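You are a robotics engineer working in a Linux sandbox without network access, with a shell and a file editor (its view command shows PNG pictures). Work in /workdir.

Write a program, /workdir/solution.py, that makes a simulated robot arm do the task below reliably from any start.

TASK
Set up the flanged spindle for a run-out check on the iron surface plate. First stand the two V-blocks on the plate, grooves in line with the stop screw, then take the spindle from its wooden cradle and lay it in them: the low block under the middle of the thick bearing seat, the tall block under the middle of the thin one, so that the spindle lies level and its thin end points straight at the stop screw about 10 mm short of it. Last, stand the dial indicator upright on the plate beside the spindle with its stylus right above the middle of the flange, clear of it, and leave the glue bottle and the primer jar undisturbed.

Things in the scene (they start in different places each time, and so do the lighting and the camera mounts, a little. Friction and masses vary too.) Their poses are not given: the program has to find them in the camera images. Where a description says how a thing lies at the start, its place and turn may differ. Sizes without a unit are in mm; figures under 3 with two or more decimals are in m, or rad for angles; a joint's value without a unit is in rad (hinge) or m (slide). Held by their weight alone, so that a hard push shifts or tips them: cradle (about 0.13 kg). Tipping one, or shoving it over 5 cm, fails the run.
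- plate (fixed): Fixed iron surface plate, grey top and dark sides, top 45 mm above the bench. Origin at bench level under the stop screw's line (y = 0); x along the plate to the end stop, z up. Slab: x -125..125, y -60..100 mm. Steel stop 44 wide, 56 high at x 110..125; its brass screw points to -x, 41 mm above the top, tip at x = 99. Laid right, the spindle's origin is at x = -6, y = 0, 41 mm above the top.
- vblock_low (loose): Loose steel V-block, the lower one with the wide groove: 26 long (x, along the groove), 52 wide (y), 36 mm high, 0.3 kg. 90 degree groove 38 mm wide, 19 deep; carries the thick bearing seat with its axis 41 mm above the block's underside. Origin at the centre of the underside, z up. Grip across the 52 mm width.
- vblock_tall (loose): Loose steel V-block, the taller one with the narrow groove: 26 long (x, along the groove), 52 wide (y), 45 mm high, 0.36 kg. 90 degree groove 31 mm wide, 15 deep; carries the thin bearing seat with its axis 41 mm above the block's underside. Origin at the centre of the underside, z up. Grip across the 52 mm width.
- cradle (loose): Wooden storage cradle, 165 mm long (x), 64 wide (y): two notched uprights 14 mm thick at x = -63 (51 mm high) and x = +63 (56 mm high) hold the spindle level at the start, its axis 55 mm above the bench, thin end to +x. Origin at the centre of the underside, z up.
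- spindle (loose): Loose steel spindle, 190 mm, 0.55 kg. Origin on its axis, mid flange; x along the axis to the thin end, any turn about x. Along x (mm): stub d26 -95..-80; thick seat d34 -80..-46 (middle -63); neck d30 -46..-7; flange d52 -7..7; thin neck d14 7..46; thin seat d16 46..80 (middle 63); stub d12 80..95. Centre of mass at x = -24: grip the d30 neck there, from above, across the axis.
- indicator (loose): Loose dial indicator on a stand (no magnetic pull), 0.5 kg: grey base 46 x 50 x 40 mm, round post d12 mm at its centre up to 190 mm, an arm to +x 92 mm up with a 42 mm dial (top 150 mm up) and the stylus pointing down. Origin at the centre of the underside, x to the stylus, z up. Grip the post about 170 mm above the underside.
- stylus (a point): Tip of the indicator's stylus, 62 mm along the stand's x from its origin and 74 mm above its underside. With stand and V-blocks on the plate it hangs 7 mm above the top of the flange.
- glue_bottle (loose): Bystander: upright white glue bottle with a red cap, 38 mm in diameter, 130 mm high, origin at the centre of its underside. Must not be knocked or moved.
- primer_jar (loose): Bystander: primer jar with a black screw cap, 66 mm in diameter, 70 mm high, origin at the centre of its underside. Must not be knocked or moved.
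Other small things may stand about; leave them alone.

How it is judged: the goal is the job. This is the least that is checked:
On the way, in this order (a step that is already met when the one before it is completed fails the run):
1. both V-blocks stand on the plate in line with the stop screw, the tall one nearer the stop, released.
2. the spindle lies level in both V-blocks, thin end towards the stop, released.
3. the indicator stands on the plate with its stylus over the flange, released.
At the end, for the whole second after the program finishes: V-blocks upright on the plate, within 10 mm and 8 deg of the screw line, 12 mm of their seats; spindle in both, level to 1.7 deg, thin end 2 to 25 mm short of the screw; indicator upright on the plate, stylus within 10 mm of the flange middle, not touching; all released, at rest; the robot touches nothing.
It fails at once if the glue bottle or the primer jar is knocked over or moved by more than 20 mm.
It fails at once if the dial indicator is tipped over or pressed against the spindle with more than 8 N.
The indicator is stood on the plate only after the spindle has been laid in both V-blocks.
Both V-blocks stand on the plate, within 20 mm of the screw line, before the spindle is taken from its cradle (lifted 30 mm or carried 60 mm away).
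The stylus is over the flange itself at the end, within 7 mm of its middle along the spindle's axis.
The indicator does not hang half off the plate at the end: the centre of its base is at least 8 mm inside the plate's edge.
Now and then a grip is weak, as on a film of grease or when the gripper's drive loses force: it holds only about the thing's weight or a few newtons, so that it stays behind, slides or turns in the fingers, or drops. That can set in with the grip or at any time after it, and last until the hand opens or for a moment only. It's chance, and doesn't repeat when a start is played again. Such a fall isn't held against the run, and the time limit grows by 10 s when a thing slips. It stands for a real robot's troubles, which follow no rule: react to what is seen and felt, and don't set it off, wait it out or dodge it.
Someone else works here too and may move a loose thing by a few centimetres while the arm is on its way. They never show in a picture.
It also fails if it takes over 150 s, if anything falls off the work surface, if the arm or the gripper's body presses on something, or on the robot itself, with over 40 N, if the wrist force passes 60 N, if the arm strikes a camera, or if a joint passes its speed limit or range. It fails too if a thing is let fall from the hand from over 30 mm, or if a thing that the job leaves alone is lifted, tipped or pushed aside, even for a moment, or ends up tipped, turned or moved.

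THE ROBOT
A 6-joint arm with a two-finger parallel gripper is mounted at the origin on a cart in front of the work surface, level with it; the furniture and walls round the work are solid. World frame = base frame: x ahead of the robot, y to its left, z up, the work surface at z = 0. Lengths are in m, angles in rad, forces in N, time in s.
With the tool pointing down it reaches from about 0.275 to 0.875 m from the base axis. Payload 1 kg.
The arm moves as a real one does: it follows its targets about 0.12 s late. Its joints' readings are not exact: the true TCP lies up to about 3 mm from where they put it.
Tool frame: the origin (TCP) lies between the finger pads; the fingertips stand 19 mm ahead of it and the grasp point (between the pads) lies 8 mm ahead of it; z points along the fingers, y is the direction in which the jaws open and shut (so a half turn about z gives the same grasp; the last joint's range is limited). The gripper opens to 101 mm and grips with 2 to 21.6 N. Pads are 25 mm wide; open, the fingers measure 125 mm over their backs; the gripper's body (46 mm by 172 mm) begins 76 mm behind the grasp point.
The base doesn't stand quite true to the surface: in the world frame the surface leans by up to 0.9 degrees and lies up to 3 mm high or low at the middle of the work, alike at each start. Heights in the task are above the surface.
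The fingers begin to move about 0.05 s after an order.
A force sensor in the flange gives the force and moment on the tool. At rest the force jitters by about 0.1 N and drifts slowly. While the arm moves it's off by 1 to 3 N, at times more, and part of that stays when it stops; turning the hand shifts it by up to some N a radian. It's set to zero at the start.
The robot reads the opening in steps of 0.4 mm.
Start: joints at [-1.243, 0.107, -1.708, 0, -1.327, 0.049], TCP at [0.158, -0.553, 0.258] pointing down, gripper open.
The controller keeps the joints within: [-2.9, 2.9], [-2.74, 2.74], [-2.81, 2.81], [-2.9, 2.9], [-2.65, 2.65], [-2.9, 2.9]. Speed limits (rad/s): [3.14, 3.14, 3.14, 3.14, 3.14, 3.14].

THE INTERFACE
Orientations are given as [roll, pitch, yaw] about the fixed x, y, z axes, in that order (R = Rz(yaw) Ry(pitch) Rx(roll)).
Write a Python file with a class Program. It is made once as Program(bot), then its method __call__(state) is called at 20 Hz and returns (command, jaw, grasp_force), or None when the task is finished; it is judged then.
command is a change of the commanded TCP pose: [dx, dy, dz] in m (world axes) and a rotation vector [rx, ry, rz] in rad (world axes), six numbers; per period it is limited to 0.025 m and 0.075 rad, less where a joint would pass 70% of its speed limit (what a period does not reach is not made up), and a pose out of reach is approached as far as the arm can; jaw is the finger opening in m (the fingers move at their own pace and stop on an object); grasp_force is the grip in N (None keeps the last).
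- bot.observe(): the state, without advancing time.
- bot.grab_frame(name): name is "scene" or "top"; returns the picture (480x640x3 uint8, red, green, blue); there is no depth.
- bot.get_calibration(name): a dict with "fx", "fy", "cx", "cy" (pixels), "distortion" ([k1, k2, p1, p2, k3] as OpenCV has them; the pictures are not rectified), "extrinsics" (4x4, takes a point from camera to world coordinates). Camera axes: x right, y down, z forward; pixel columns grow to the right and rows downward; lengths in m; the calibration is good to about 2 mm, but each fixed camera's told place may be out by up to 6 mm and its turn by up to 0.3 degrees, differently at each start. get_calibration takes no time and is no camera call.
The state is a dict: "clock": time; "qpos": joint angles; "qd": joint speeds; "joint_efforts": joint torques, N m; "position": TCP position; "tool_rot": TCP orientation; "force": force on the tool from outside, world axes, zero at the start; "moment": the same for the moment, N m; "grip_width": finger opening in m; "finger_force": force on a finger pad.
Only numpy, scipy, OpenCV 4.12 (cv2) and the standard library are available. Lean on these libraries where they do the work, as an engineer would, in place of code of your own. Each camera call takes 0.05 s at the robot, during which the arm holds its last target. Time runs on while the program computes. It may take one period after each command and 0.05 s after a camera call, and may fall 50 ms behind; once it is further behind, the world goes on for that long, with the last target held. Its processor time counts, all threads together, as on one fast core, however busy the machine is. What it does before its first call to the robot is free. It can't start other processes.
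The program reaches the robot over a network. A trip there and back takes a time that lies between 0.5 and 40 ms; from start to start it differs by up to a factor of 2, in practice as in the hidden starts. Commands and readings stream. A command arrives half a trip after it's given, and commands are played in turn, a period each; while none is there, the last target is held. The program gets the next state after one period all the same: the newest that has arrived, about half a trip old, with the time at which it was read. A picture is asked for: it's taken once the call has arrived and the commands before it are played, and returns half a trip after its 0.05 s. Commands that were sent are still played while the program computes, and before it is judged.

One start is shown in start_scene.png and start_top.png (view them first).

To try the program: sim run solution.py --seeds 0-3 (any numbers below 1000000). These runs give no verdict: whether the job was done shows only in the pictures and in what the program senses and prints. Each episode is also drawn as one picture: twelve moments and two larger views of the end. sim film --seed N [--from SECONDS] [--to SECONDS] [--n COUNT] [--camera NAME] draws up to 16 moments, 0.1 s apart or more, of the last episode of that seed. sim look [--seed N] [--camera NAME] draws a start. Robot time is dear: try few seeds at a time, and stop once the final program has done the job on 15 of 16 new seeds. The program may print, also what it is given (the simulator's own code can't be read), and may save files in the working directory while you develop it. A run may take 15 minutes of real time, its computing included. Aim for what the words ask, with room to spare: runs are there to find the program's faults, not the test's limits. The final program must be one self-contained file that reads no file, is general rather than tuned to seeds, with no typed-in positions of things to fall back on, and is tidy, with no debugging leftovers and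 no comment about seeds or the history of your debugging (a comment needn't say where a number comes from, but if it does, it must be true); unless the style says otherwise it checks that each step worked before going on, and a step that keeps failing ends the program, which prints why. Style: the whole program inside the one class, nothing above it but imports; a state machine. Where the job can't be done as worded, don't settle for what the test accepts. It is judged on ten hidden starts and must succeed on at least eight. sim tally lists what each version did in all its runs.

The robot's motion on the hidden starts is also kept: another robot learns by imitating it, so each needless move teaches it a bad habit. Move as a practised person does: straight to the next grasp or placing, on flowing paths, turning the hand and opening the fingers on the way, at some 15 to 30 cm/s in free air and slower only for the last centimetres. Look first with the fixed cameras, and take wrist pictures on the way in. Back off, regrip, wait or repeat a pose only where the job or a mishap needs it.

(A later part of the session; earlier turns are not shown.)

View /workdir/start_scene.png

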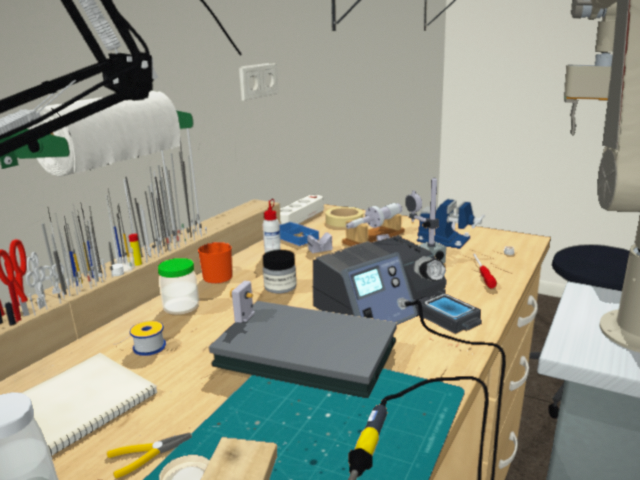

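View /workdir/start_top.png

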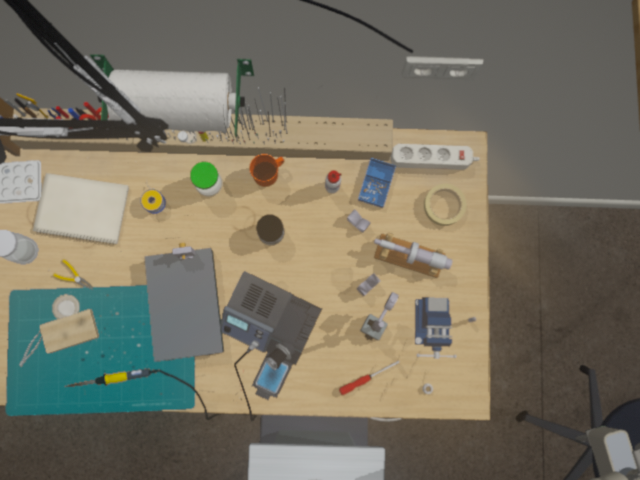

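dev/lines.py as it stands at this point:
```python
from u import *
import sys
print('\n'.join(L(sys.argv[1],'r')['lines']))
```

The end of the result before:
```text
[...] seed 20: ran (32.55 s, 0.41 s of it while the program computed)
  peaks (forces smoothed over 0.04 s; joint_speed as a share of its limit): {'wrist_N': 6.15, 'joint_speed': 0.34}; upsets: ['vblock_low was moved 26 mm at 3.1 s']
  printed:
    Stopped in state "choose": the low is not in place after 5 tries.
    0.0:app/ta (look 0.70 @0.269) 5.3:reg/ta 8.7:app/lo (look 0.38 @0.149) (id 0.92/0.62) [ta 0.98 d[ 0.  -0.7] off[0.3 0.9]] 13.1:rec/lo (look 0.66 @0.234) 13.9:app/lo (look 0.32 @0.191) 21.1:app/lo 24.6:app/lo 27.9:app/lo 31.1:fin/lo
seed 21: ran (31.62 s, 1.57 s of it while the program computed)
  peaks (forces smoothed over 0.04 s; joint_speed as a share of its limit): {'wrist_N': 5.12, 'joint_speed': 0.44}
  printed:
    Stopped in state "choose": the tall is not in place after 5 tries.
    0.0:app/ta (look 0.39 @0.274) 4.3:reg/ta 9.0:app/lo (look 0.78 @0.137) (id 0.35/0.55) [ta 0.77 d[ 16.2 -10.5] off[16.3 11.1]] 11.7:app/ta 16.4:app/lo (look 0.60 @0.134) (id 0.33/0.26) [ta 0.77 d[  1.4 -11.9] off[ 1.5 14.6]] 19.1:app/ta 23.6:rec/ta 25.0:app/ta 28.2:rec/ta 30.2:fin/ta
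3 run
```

```bash
cd /workdir && for s in 19 20 21; do echo == $s; python3 dev/lines.py $s | cut -c1-230; done
```

```text
== 19
0.00 survey None [0. 0. 0. 0. 0.] None
0.00 choose None [ 0.158 -0.551  0.245 -1.293  0.003] None
0.00 approach tall [ 0.158 -0.551  0.245 -1.293  0.003] (array([ 0.615,  0.147,  0.028, -1.138,  0.25 ]), 0.08199999999999999, 0.014, False)
      dbg (0.391076922416687, array([0.599, 5.373]), 0.7573606594330968)
      dbg4 (0.26685380935668945, array([ 0., -0.,  0.,  0.,  0.]), 0.1566345760090985)
3.95 recover tall [ 0.602  0.129  0.135 -1.139  0.242] (array([ 0.615,  0.147,  0.028, -1.138,  0.25 ]), 0.08199999999999999, 0.014, False)
      dbg (0.4237739145755768, array([1.88 , 3.634]), 2.368720257657156)
      dbg5 [[(0.6975911855697632, array([0.614, 0.139, 0.   , 1.95 , 0.   ])), (0.48781701922416687, array([0.607, 0.156, 0.013, 5.2  , 1.571])), (0.7106110453605652, array([0.612, 0.138, 0.   , 2.004, 0.   ]))]]
      dbg4 (0.7107309699058533, array([0., 0., 0., 0., 0.]), 0.18288543000994123)
5.15 choose tall [ 0.602  0.249  0.145 -1.14   0.003] (array([ 0.615,  0.147,  0.028, -1.138,  0.25 ]), 0.08199999999999999, 0.014, False)
5.15 approach tall [ 0.602  0.249  0.145 -1.14   0.003] (array([ 0.612,  0.138,  0.028, -1.136,  0.25 ]), 0.08199999999999999, 0.013, False)
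      dbg (0.3644516170024872, array([-0.548,  2.487]), 0.8858493629002905)
      dbg4 (0.5755175352096558, array([0., 0., 0., 0., 0.]), 0.16457993190210524)
6.13 descend tall [ 0.612  0.167  0.152 -1.142  0.169] (array([ 0.612,  0.138,  0.028, -1.136,  0.25 ]), 0.08199999999999999, 0.013, False)
6.93 close tall [ 0.613  0.138  0.03  -1.136  0.249] (array([ 0.612,  0.138,  0.028, -1.136,  0.25 ]), 0.08199999999999999, 0.013, False)
      dbg (0.4007672667503357, array([ 0.015, -0.053]), 0.0015148364336542682)
7.25 carry tall [ 0.613  0.138  0.028 -1.135  0.25 ] (array([ 0.613,  0.138,  0.028, -1.136,  0.25 ]), 0.08199999999999999, 0.013, False)
7.30 regrip tall [ 0.613  0.138  0.028 -1.136  0.25 ] (array([ 0.613,  0.138,  0.028, -1.136,  0.25 ]), 0.08199999999999999, 0.013, False)
7.65 descend tall [ 0.612  0.138  0.027 -1.136  0.251] (array([ 0.613,  0.138,  0.028, -1.136,  0.25 ]), 0.08199999999999999, 0.013, False)
7.75 close tall [ 0.613  0.138  0.027 -1.136  0.25 ] (array([ 0.613,  0.138,  0.028, -1.136,  0.25 ]), 0.08199999999999999, 0.013, False)
      dbg (0.4065655469894409, array([ 0.167, -0.002]), 0.017371870107867237)
8.07 carry tall [ 0.613  0.138  0.027 -1.136  0.25 ] (array([ 0.613,  0.138,  0.027, -1.136,  0.25 ]), 0.08199999999999999, 0.013, False)
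10.82 release tall [ 0.56   0.335  0.072 -0.248  0.248] (array([ 0.613,  0.138,  0.027, -1.136,  0.25 ]), 0.08199999999999999, 0.013, False)
      dbg (0.3505271077156067, array([ 0.004, -0.485]), 0.14795520297849815)
10.98 choose tall [ 0.56   0.336  0.071 -0.248  0.248] (array([ 0.613,  0.138,  0.027, -1.136,  0.25 ]), 0.08199999999999999, 0.013, False)
10.98 approach low [ 0.56   0.336  0.071 -0.248  0.248] (array([ 0.645, -0.044,  0.025,  0.055,  0.   ]), 0.06999999999999999, 0.02, False)
      dbg (0.35174474120140076, array([0.531, 3.992]), 2.363365960411097)
      dbg4 (0.5371143817901611, array([ 0., -0.,  0.,  0.,  0.]), 0.16195181708036388)
12.80 descend low [ 0.63   0.028  0.123 -0.012  0.045] (array([ 0.645, -0.044,  0.025,  0.055,  0.   ]), 0.06999999999999999, 0.02, False)
13.60 close low [ 0.646 -0.045  0.029  0.054 -0.001] (array([ 0.645, -0.044,  0.025,  0.055,  0.   ]), 0.06999999999999999, 0.02, False)
      dbg (0.40564027428627014, array([1.192, 0.236]), 0.8803783536155273)
      dbg3 (0.87627137, 0.50319123, 0.6289649)
      dbg2 ('tall', 0.8665767, array([-0.678, -0.172]), 0.0, array([0.792, 0.786, 0.   ]))
13.88 carry low [ 0.647 -0.045  0.026  0.055 -0.003] (array([ 0.647, -0.045,  0.026,  0.055,  0.   ]), 0.06999999999999999, 0.02, False)
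14.93 recover low [ 0.607  0.04   0.146 -0.007 -0.011] (array([ 0.647, -0.045,  0.026,  0.055,  0.   ]), 0.06999999999999999, 0.02, False)
      dbg (0.39864397048950195, array([-0.005, -0.304]), 0.07149512452731921)
      dbg5 [[(0.6936326622962952, array([ 0.635, -0.024,  0.   ,  5.72 ,  0.   ])), (0.7342731356620789, array([ 0.65 , -0.032,  0.013,  2.6  ,  1.571])), (0.542756199836731, array([ 0.64 , -0.025,  0.   , -0.095,  0.   ]))]]
      dbg4 (0.7396104335784912, array([ 0., -0.,  0.,  0.,  0.]), 0.20880966979957338)
15.97 choose low [ 0.691  0.125  0.146 -0.028 -0.001] (array([ 0.647, -0.045,  0.026,  0.055,  0.   ]), 0.06999999999999999, 0.02, False)
15.97 approach low [ 0.691  0.125  0.146 -0.028 -0.001] (array([ 0.632, -0.02 ,  0.02 , -0.523,  0.3  ]), 0.06999999999999999, 0.013, True)
      dbg (0.32682713866233826, array([1.544, 3.605]), 2.241603183237743)
      dbg4 (0.5665122270584106, array([ 0., -0.,  0.,  0.,  0.]), 0.1297379801095241)
17.16 descend low [ 0.65   0.017  0.117 -0.384  0.211] (array([ 0.632, -0.02 ,  0.02 , -0.523,  0.3  ]), 0.06999999999999999, 0.013, True)
17.91 close low [ 0.632 -0.019  0.023 -0.522  0.3  ] (array([ 0.632, -0.02 ,  0.02 , -0.523,  0.3  ]), 0.06999999999999999, 0.013, True)
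      dbg (0.30812764167785645, array([1.069, 0.731]), 1.1910425666332263)
18.17 carry low [ 0.632 -0.02   0.02  -0.524  0.299] (array([ 0.632, -0.02 ,  0.02 , -0.523,  0.3  ]), 0.06999999999999999, 0.013, True)
21.82 release low [ 0.45   0.411  0.066 -1.82   0.303] (array([ 0.632, -0.02 ,  0.02 , -0.523,  0.3  ]), 0.06999999999999999, 0.013, True)
      dbg (0.2806396484375, array([-0.938, -0.652]), 0.8006021698647856)
21.98 choose low [ 0.45   0.411  0.065 -1.819  0.303] (array([ 0.632, -0.02 ,  0.02 , -0.523,  0.3  ]), 0.06999999999999999, 0.013, True)
21.98 approach low [ 0.45   0.411  0.065 -1.819  0.303] (array([ 0.451,  0.412,  0.065, -1.819, -0.   ]), 0.08199999999999999, 0.009, True)
21.98 descend low [ 0.45   0.411  0.065 -1.819  0.303] (array([ 0.451,  0.412,  0.065, -1.819, -0.   ]), 0.08199999999999999, 0.009, True)
23.38 close low [ 0.451  0.413  0.069 -1.82   0.002] (array([ 0.451,  0.412,  0.065, -1.819, -0.   ]), 0.08199999999999999, 0.009, True)
      dbg (0.3664311468601227, array([0.304, 0.256]), 0.10622530954510709)
23.70 carry low [ 0.451  0.413  0.065 -1.82   0.002] (array([ 0.451,  0.413,  0.065, -1.819, -0.   ]), 0.08199999999999999, 0.009, True)
25.00 release low [ 0.451  0.412  0.071 -1.82   0.003] (array([ 0.451,  0.413,  0.065, -1.819, -0.   ]), 0.08199999999999999, 0.009, True)
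      dbg (0.368167519569397, array([0.233, 0.144]), 0.055640945865884986)
25.17 choose low [ 0.451  0.413  0.071 -1.819  0.003] (array([ 0.451,  0.413,  0.065, -1.819, -0.   ]), 0.08199999999999999, 0.009, True)
25.17 approach low [ 0.451  0.413  0.071 -1.819  0.003] (array([ 0.45 ,  0.412,  0.065, -1.819, -0.   ]), 0.08199999999999999, 0.009, True)
25.17 descend low [ 0.451  0.413  0.071 -1.819  0.003] (array([ 0.45 ,  0.412,  0.065, -1.819, -0.   ]), 0.08199999999999999, 0.009, True)
26.32 close low [ 0.45   0.412  0.066 -1.82  -0.001] (array([ 0.45 ,  0.412,  0.065, -1.819, -0.   ]), 0.08199999999999999, 0.009, True)
      dbg (0.36227884888648987, array([ 0.036, -0.013]), 0.0012082614548086278)
26.63 carry low [ 0.451  0.411  0.064 -1.819 -0.001] (array([ 0.451,  0.411,  0.064, -1.819, -0.   ]), 0.08199999999999999, 0.009, True)
28.23 release low [ 0.45   0.412  0.064 -1.819  0.002] (array([ 0.451,  0.411,  0.064, -1.819, -0.   ]), 0.08199999999999999, 0.009, True)
      dbg (0.3646705746650696, array([0.121, 0.147]), 0.02922749242328056)
28.39 choose low [ 0.45   0.412  0.063 -1.819  0.003] (array([ 0.451,  0.411,  0.064, -1.819, -0.   ]), 0.08199999999999999, 0.009, True)
28.39 approach low [ 0.45   0.412  0.063 -1.819  0.003] (array([ 0.45 ,  0.412,  0.065, -1.819, -0.   ]), 0.08199999999999999, 0.009, True)
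28.39 descend low [ 0.45   0.412  0.063 -1.819  0.003] (array([ 0.45 ,  0.412,  0.065, -1.819, -0.   ]), 0.08199999999999999, 0.009, True)
29.54 close low [ 0.45   0.412  0.067 -1.819 -0.001] (array([ 0.45 ,  0.412,  0.065, -1.819, -0.   ]), 0.08199999999999999, 0.009, True)
      dbg (0.35848674178123474, array([0.035, 0.064]), 0.00438130451482041)
29.86 carry low [ 0.45   0.412  0.064 -1.819 -0.001] (array([ 0.45 ,  0.412,  0.064, -1.819, -0.   ]), 0.08199999999999999, 0.009, True)
31.46 release low [ 0.451  0.412  0.064 -1.819  0.002] (array([ 0.45 ,  0.412,  0.064, -1.819, -0.   ]), 0.08199999999999999, 0.009, True)
      dbg (0.3634187579154968, array([-0.01 ,  0.088]), 0.006924649567015473)
31.62 choose low [ 0.45   0.412  0.063 -1.819  0.002] (array([ 0.45 ,  0.412,  0.064, -1.819, -0.   ]), 0.08199999999999999, 0.009, True)
31.68 finished low [ 0.45   0.411  0.063 -1.819  0.   ] (array([ 0.451,  0.412,  0.065, -1.819, -0.   ]), 0.08199999999999999, 0.009, True)
== 20
0.00 survey None [0. 0. 0. 0. 0.] None
0.00 choose None [ 0.158 -0.551  0.245 -1.293  0.003] None
0.00 approach tall [ 0.158 -0.551  0.245 -1.293  0.003] (array([ 0.689,  0.178,  0.028, -0.95 , -0.   ]), 0.08199999999999999, 0.014, False)
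      dbg (0.3914162516593933, array([-1.659, -4.462]), 0.6140969026973339)
      dbg4 (0.6977580189704895, array([-0., -0.,  0.,  0.,  0.]), 0.2690423365118104)
3.73 descend tall [ 0.599  0.058  0.189 -1.004  0.002] (array([ 0.69 ,  0.182,  0.028, -0.95 ,  0.25 ]), 0.08199999999999999, 0.021, False)
4.88 close tall [ 0.691  0.182  0.032 -0.949  0.249] (array([ 0.69 ,  0.182,  0.028, -0.95 ,  0.25 ]), 0.08199999999999999, 0.021, False)
      dbg (0.3781181573867798, array([-0.548, -1.186]), 0.22188860580932013)
5.23 carry tall [ 0.691  0.182  0.029 -0.949  0.249] (array([ 0.691,  0.182,  0.029, -0.95 ,  0.25 ]), 0.08199999999999999, 0.021, False)
5.28 regrip tall [ 0.691  0.182  0.029 -0.949  0.249] (array([ 0.691,  0.182,  0.029, -0.95 ,  0.25 ]), 0.08199999999999999, 0.021, False)
5.63 descend tall [ 0.691  0.182  0.027 -0.95   0.251] (array([ 0.691,  0.182,  0.029, -0.95 ,  0.25 ]), 0.08199999999999999, 0.021, False)
5.73 close tall [ 0.691  0.182  0.028 -0.95   0.25 ] (array([ 0.691,  0.182,  0.029, -0.95 ,  0.25 ]), 0.08199999999999999, 0.021, False)
      dbg (0.38170191645622253, array([ 0.004, -0.14 ]), 0.010216188868319202)
6.05 carry tall [ 0.691  0.183  0.028 -0.95   0.25 ] (array([ 0.691,  0.183,  0.028, -0.95 ,  0.25 ]), 0.08199999999999999, 0.021, False)
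8.55 release tall [ 0.551  0.318  0.073 -0.003  0.249] (array([ 0.691,  0.183,  0.028, -0.95 ,  0.25 ]), 0.08199999999999999, 0.021, False)
      dbg (0.31980374455451965, array([-0.34 ,  0.956]), 0.5690750942143714)
8.72 choose tall [ 0.551  0.319  0.074 -0.002  0.247] (array([ 0.691,  0.183,  0.028, -0.95 ,  0.25 ]), 0.08199999999999999, 0.021, False)
8.72 approach low [ 0.551  0.319  0.074 -0.002  0.247] (array([ 0.647, -0.115,  0.025,  0.618,  0.   ]), 0.08199999999999999, 0.023, False)
      dbg (0.34873080253601074, array([ 2.027, -1.945]), 1.0434247735950923)
      dbg4 (0.37882906198501587, array([ -2.475,   0.073,   0.   , 100.   ,   0.   ]), 0.14942789782883317)
11.03 descend low [ 0.646 -0.106  0.137  0.594  0.004] (array([ 0.647, -0.115,  0.025,  0.618,  0.   ]), 0.08199999999999999, 0.023, False)
11.72 close low [ 0.647 -0.115  0.027  0.617 -0.   ] (array([ 0.647, -0.115,  0.025,  0.618,  0.   ]), 0.08199999999999999, 0.023, False)
      dbg (0.39256733655929565, array([ 1.388, -0.714]), 1.2176216050937578)
      dbg3 (0.9209727, 0.62023324, 0.4559941)
      dbg2 ('tall', 0.9763888, array([ 0.002, -0.7  ]), 0.0, array([0.34 , 0.949, 0.   ]))
12.05 carry low [ 0.647 -0.114  0.025  0.617 -0.001] (array([ 0.647, -0.114,  0.025,  0.618,  0.   ]), 0.08199999999999999, 0.023, False)
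13.10 recover low [ 0.622 -0.06   0.162  0.538 -0.009] (array([ 0.647, -0.114,  0.025,  0.618,  0.   ]), 0.08199999999999999, 0.023, False)
      dbg (0.3491591215133667, array([0.31, 0.74]), 0.4814259044356446)
      dbg5 [[(0.29255425930023193, array([ 0.703, -0.104,  0.   ,  5.59 ,  0.   ])), (0.6669843196868896, array([ 0.703, -0.102,  0.013,  5.98 ,  1.571])), (0.005420104134827852, array([ 0.666, -0.135,  0.   ,  0.768,  0.   ]))]]
      dbg4 (0.6594869494438171, array([-0.,  0.,  0.,  0.,  0.]), 0.23426711855196736)
13.90 choose low [ 0.622  0.059  0.162  0.496 -0.   ] (array([ 0.647, -0.114,  0.025,  0.618,  0.   ]), 0.08199999999999999, 0.023, False)
13.90 approach low [ 0.622  0.059  0.162  0.496 -0.   ] (array([ 0.725, -0.108,  0.02 , -0.287, -0.3  ]), 0.08199999999999999, 0.004, True)
      dbg (0.3625887930393219, array([-0.475,  1.255]), 0.26640297339717006)
      dbg4 (0.3184623420238495, array([0., 0., 0., 0., 0.]), 0.1913914771810263)
14.92 descend low [ 0.662 -0.008  0.159  0.192 -0.115] (array([ 0.725, -0.108,  0.02 , -0.287, -0.3  ]), 0.08199999999999999, 0.004, True)
16.22 close low [ 0.726 -0.108  0.024 -0.288 -0.301] (array([ 0.725, -0.108,  0.02 , -0.287, -0.3  ]), 0.08199999999999999, 0.004, True)
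      dbg (0.39297565817832947, array([ 0.074, -0.558]), 0.2232849835297017)
16.57 carry low [ 0.725 -0.108  0.02  -0.287 -0.3  ] (array([ 0.725, -0.108,  0.02 , -0.287, -0.3  ]), 0.08199999999999999, 0.004, True)
20.98 release low [ 0.426  0.365  0.065  1.569 -0.303] (array([ 0.725, -0.108,  0.02 , -0.287, -0.3  ]), 0.08199999999999999, 0.004, True)
      dbg (0.2430158108472824, array([-2.154,  0.125]), 2.9856835483279536)
21.14 choose low [ 0.424  0.364  0.063  1.568 -0.301] (array([ 0.725, -0.108,  0.02 , -0.287, -0.3  ]), 0.08199999999999999, 0.004, True)
21.14 approach low [ 0.424  0.364  0.063  1.568 -0.301] (array([0.427, 0.365, 0.065, 1.568, 0.   ]), 0.08199999999999999, 0.009, True)
21.14 descend low [ 0.424  0.364  0.063  1.568 -0.301] (array([0.427, 0.365, 0.065, 1.568, 0.   ]), 0.08199999999999999, 0.009, True)
22.54 close low [ 0.427  0.366  0.069  1.567 -0.001] (array([0.427, 0.365, 0.065, 1.568, 0.   ]), 0.08199999999999999, 0.009, True)
      dbg (0.32264915108680725, array([-1.006,  1.278]), 1.9178362467447936)
22.86 carry low [ 0.427  0.366  0.065  1.567 -0.001] (array([0.427, 0.366, 0.065, 1.568, 0.   ]), 0.08199999999999999, 0.009, True)
24.41 release low [ 0.427  0.366  0.065  1.568 -0.002] (array([0.427, 0.366, 0.065, 1.568, 0.   ]), 0.08199999999999999, 0.009, True)
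      dbg (0.32090309262275696, array([-0.705,  0.898]), 1.0437256702123516)
24.57 choose low [ 0.427  0.366  0.065  1.568 -0.002] (array([0.427, 0.366, 0.065, 1.568, 0.   ]), 0.08199999999999999, 0.009, True)
24.57 approach low [ 0.427  0.366  0.065  1.568 -0.002] (array([0.427, 0.365, 0.065, 1.568, 0.   ]), 0.08199999999999999, 0.009, True)
24.57 descend low [ 0.427  0.366  0.065  1.568 -0.002] (array([0.427, 0.365, 0.065, 1.568, 0.   ]), 0.08199999999999999, 0.009, True)
25.73 close low [0.427 0.365 0.067 1.568 0.001] (array([0.427, 0.365, 0.065, 1.568, 0.   ]), 0.08199999999999999, 0.009, True)
      dbg (0.3083374798297882, array([-0.56,  0.61]), 0.5826649358661246)
26.08 carry low [0.427 0.365 0.064 1.568 0.   ] (array([0.427, 0.365, 0.064, 1.568, 0.   ]), 0.08199999999999999, 0.009, True)
27.68 release low [ 0.427  0.365  0.064  1.568 -0.001] (array([0.427, 0.365, 0.064, 1.568, 0.   ]), 0.08199999999999999, 0.009, True)
      dbg (0.31070125102996826, array([-0.624,  0.467]), 0.5362634554831222)
27.85 choose low [ 0.427  0.365  0.063  1.568 -0.002] (array([0.427, 0.365, 0.064, 1.568, 0.   ]), 0.08199999999999999, 0.009, True)
27.85 approach low [ 0.427  0.365  0.063  1.568 -0.002] (array([0.427, 0.365, 0.065, 1.568, 0.   ]), 0.08199999999999999, 0.009, True)
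27.85 descend low [ 0.427  0.365  0.063  1.568 -0.002] (array([0.427, 0.365, 0.065, 1.568, 0.   ]), 0.08199999999999999, 0.009, True)
29.00 close low [0.427 0.365 0.067 1.568 0.001] (array([0.427, 0.365, 0.065, 1.568, 0.   ]), 0.08199999999999999, 0.009, True)
      dbg (0.3045918047428131, array([-0.518,  0.295]), 0.322044747588362)
29.32 carry low [0.427 0.365 0.064 1.568 0.   ] (array([0.427, 0.365, 0.064, 1.568, 0.   ]), 0.08199999999999999, 0.009, True)
30.92 release low [ 0.427  0.365  0.064  1.568 -0.001] (array([0.427, 0.365, 0.064, 1.568, 0.   ]), 0.08199999999999999, 0.009, True)
      dbg (0.31158411502838135, array([-0.4  ,  0.394]), 0.2915068104894707)
31.07 choose low [ 0.427  0.365  0.063  1.568 -0.002] (array([0.427, 0.365, 0.064, 1.568, 0.   ]), 0.08199999999999999, 0.009, True)
31.12 finished low [ 0.426  0.364  0.063  1.568 -0.   ] (array([0.427, 0.365, 0.065, 1.568, 0.   ]), 0.08199999999999999, 0.009, True)
== 21
0.00 survey None [0. 0. 0. 0. 0.] None
0.00 choose None [ 0.158 -0.551  0.245 -1.293  0.003] None
0.00 approach tall [ 0.158 -0.551  0.245 -1.293  0.003] (array([ 0.519, -0.157,  0.026, -2.508, -0.62 ]), 0.044, 0.008, False)
      dbg (0.31438103318214417, array([6.725, 5.704]), 2.0801010883068365)
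      dbg4 (0.393254816532135, array([  -2.533,    4.839,    0.   , -300.   ,    0.   ]), 0.2740374233860526)
2.46 descend tall [ 0.413 -0.275  0.208 -2.135 -0.423] (array([ 0.512, -0.163,  0.026, -2.508, -0.62 ]), 0.044, 0.008, False)
3.96 close tall [ 0.514 -0.162  0.028 -2.508 -0.618] (array([ 0.512, -0.163,  0.026, -2.508, -0.62 ]), 0.044, 0.008, False)
      dbg (0.2547260820865631, array([ 8.242, -8.609]), 18.49149217147193)
4.22 carry tall [ 0.514 -0.162  0.026 -2.508 -0.618] (array([ 0.514, -0.162,  0.026, -2.508, -0.62 ]), 0.044, 0.008, False)
4.27 regrip tall [ 0.514 -0.162  0.026 -2.508 -0.618] (array([ 0.514, -0.162,  0.026, -2.508, -0.62 ]), 0.044, 0.008, False)
4.62 descend tall [ 0.513 -0.162  0.025 -2.507 -0.621] (array([ 0.514, -0.162,  0.026, -2.508, -0.62 ]), 0.044, 0.008, False)
4.67 close tall [ 0.513 -0.162  0.025 -2.507 -0.621] (array([ 0.514, -0.162,  0.026, -2.508, -0.62 ]), 0.044, 0.008, False)
      dbg (0.2533046007156372, array([ 0.748, -0.622]), 0.48671121835730463)
4.92 carry tall [ 0.514 -0.162  0.026 -2.508 -0.62 ] (array([ 0.514, -0.162,  0.026, -2.508, -0.62 ]), 0.044, 0.008, False)
8.82 release tall [ 0.576  0.33   0.071 -1.808 -0.621] (array([ 0.514, -0.162,  0.026, -2.508, -0.62 ]), 0.044, 0.008, False)
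      dbg (0.21966126561164856, array([-8.132, 13.123]), 66.33051528791829)
8.99 choose tall [ 0.576  0.33   0.069 -1.808 -0.62 ] (array([ 0.514, -0.162,  0.026, -2.508, -0.62 ]), 0.044, 0.008, False)
8.99 approach low [ 0.576  0.33   0.069 -1.808 -0.62 ] (array([ 0.677,  0.007,  0.025, -1.468,  0.25 ]), 0.08199999999999999, 0.018, False)
      dbg (0.46176549792289734, array([-5.962, 10.805]), 20.824745185536564)
      dbg4 (0.7846555709838867, array([-2.509, -0.06 ,  0.   ,  0.   ,  0.   ]), 0.13680311404347603)
10.91 descend low [ 0.661  0.054  0.106 -1.525  0.103] (array([ 0.677,  0.007,  0.025, -1.468,  0.25 ]), 0.08199999999999999, 0.018, False)
11.61 close low [ 0.678  0.008  0.028 -1.465  0.249] (array([ 0.677,  0.007,  0.025, -1.468,  0.25 ]), 0.08199999999999999, 0.018, False)
      dbg (0.12837372720241547, array([-6.991,  6.53 ]), 53.57080044437681)
      dbg3 (0.34654614, 0.5452574, 1.0664374)
      dbg2 ('tall', 0.77426064, array([ 16.204, -10.504]), 0.06000000000000005, array([16.335, 11.072,  0.   ]))
11.71 choose low [ 0.678  0.008  0.026 -1.466  0.249] (array([ 0.677,  0.007,  0.025, -1.468,  0.25 ]), 0.08199999999999999, 0.018, False)
11.71 approach tall [ 0.678  0.008  0.026 -1.466  0.249] (array([ 0.563,  0.341,  0.073, -0.176, -0.   ]), 0.08199999999999999, 0.017, False)
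13.58 descend tall [ 0.603  0.228  0.153 -0.622  0.085] (array([ 0.563,  0.341,  0.073, -0.176, -0.   ]), 0.08199999999999999, 0.017, False)
14.53 close tall [ 0.563  0.342  0.077 -0.176 -0.   ] (array([ 0.563,  0.341,  0.073, -0.176, -0.   ]), 0.08199999999999999, 0.017, False)
      dbg (0.3003489673137665, array([-9.803,  9.926]), 63.75574003757472)
14.85 carry tall [ 0.563  0.342  0.073 -0.176 -0.001] (array([ 0.563,  0.342,  0.073, -0.176, -0.   ]), 0.08199999999999999, 0.017, False)
16.25 release tall [ 0.58   0.328  0.073 -0.235 -0.002] (array([ 0.563,  0.342,  0.073, -0.176, -0.   ]), 0.08199999999999999, 0.017, False)
      dbg (0.29508131742477417, array([-9.727,  9.892]), 64.62442318026947)
16.42 choose tall [ 0.58   0.328  0.072 -0.235 -0.003] (array([ 0.563,  0.342,  0.073, -0.176, -0.   ]), 0.08199999999999999, 0.017, False)
16.42 approach low [ 0.58   0.328  0.072 -0.235 -0.003] (array([ 0.677,  0.007,  0.025, -1.468,  0.25 ]), 0.08199999999999999, 0.018, False)
      dbg (0.4397183358669281, array([-8.751,  8.93 ]), 21.161899844660226)
      dbg4 (0.5953477621078491, array([-5.017, -0.12 ,  0.   ,  0.   ,  0.   ]), 0.13408553354033118)
18.33 descend low [ 0.66   0.064  0.101 -1.237  0.198] (array([ 0.671,  0.006,  0.025, -1.458,  0.25 ]), 0.08199999999999999, 0.022, False)
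19.03 close low [ 0.672  0.007  0.028 -1.456  0.25 ] (array([ 0.671,  0.006,  0.025, -1.458,  0.25 ]), 0.08199999999999999, 0.022, False)
      dbg (0.17552712559700012, array([-6.986,  6.53 ]), 53.96622268593466)
      dbg3 (0.32873535, 0.26114264, 1.0664374)
      dbg2 ('tall', 0.768235, array([  1.42 , -11.898]), -0.029999999999999805, array([ 1.455, 14.593,  0.   ]))
19.13 choose low [ 0.671  0.007  0.025 -1.456  0.25 ] (array([ 0.671,  0.006,  0.025, -1.458,  0.25 ]), 0.08199999999999999, 0.022, False)
19.13 approach tall [ 0.671  0.007  0.025 -1.456  0.25 ] (array([ 0.581,  0.341,  0.073, -0.266, -0.   ]), 0.08199999999999999, 0.017, False)
20.95 descend tall [ 0.612  0.226  0.144 -0.679  0.087] (array([ 0.581,  0.341,  0.073, -0.266, -0.   ]), 0.08199999999999999, 0.017, False)
21.90 close tall [ 0.581  0.341  0.076 -0.266 -0.   ] (array([ 0.581,  0.341,  0.073, -0.266, -0.   ]), 0.08199999999999999, 0.017, False)
      dbg (0.2920089066028595, array([-9.798, 10.008]), 64.07407513254383)
23.61 recover tall [ 0.581  0.341  0.072 -0.266 -0.001] (array([ 0.581,  0.341,  0.073, -0.266, -0.   ]), 0.08199999999999999, 0.017, False)
      dbg (0.3900534510612488, array([-9.844, 10.693]), 51.48806628145163)
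      dbg5 [[(0.24439045786857605, array([0.609, 0.276, 0.   , 4.42 , 0.   ])), (0.2238830327987671, array([0.607, 0.263, 0.013, 1.3  , 1.571]))]]
24.96 choose tall [ 0.581  0.46   0.153 -0.266  0.   ] (array([ 0.581,  0.341,  0.073, -0.266, -0.   ]), 0.08199999999999999, 0.017, False)
24.96 approach tall [ 0.581  0.46   0.153 -0.266  0.   ] (array([ 0.609,  0.351,  0.073, -1.002, -0.   ]), 0.08199999999999999, 0.017, False)
26.19 descend tall [ 0.587  0.44   0.153 -0.415 -0.   ] (array([ 0.609,  0.351,  0.073, -1.002, -0.   ]), 0.08199999999999999, 0.017, False)
27.19 close tall [ 0.609  0.352  0.076 -1.001 -0.   ] (array([ 0.609,  0.351,  0.073, -1.002, -0.   ]), 0.08199999999999999, 0.017, False)
      dbg (0.32757529616355896, array([-9.913, 10.247]), 64.13409331303109)
28.21 recover tall [ 0.609  0.352  0.072 -1.002  0.   ] (array([ 0.609,  0.351,  0.073, -1.002, -0.   ]), 0.08199999999999999, 0.017, False)
      dbg (0.27460354566574097, array([-10.02 ,  10.944]), 57.52922802850879)
      dbg5 [[(0.2504645586013794, array([0.608, 0.277, 0.   , 1.3  , 0.   ])), (0.301729679107666, array([0.687, 0.436, 0.013, 6.11 , 1.571]))]]
29.46 choose tall [ 0.609  0.431  0.119 -1.002 -0.   ] (array([ 0.609,  0.351,  0.073, -1.002, -0.   ]), 0.08199999999999999, 0.017, False)
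30.20 finished tall [ 0.609  0.432  0.12  -1.002 -0.   ] (array([ 0.623,  0.347,  0.073, -1.573,  0.   ]), 0.08199999999999999, 0.016, False)
```

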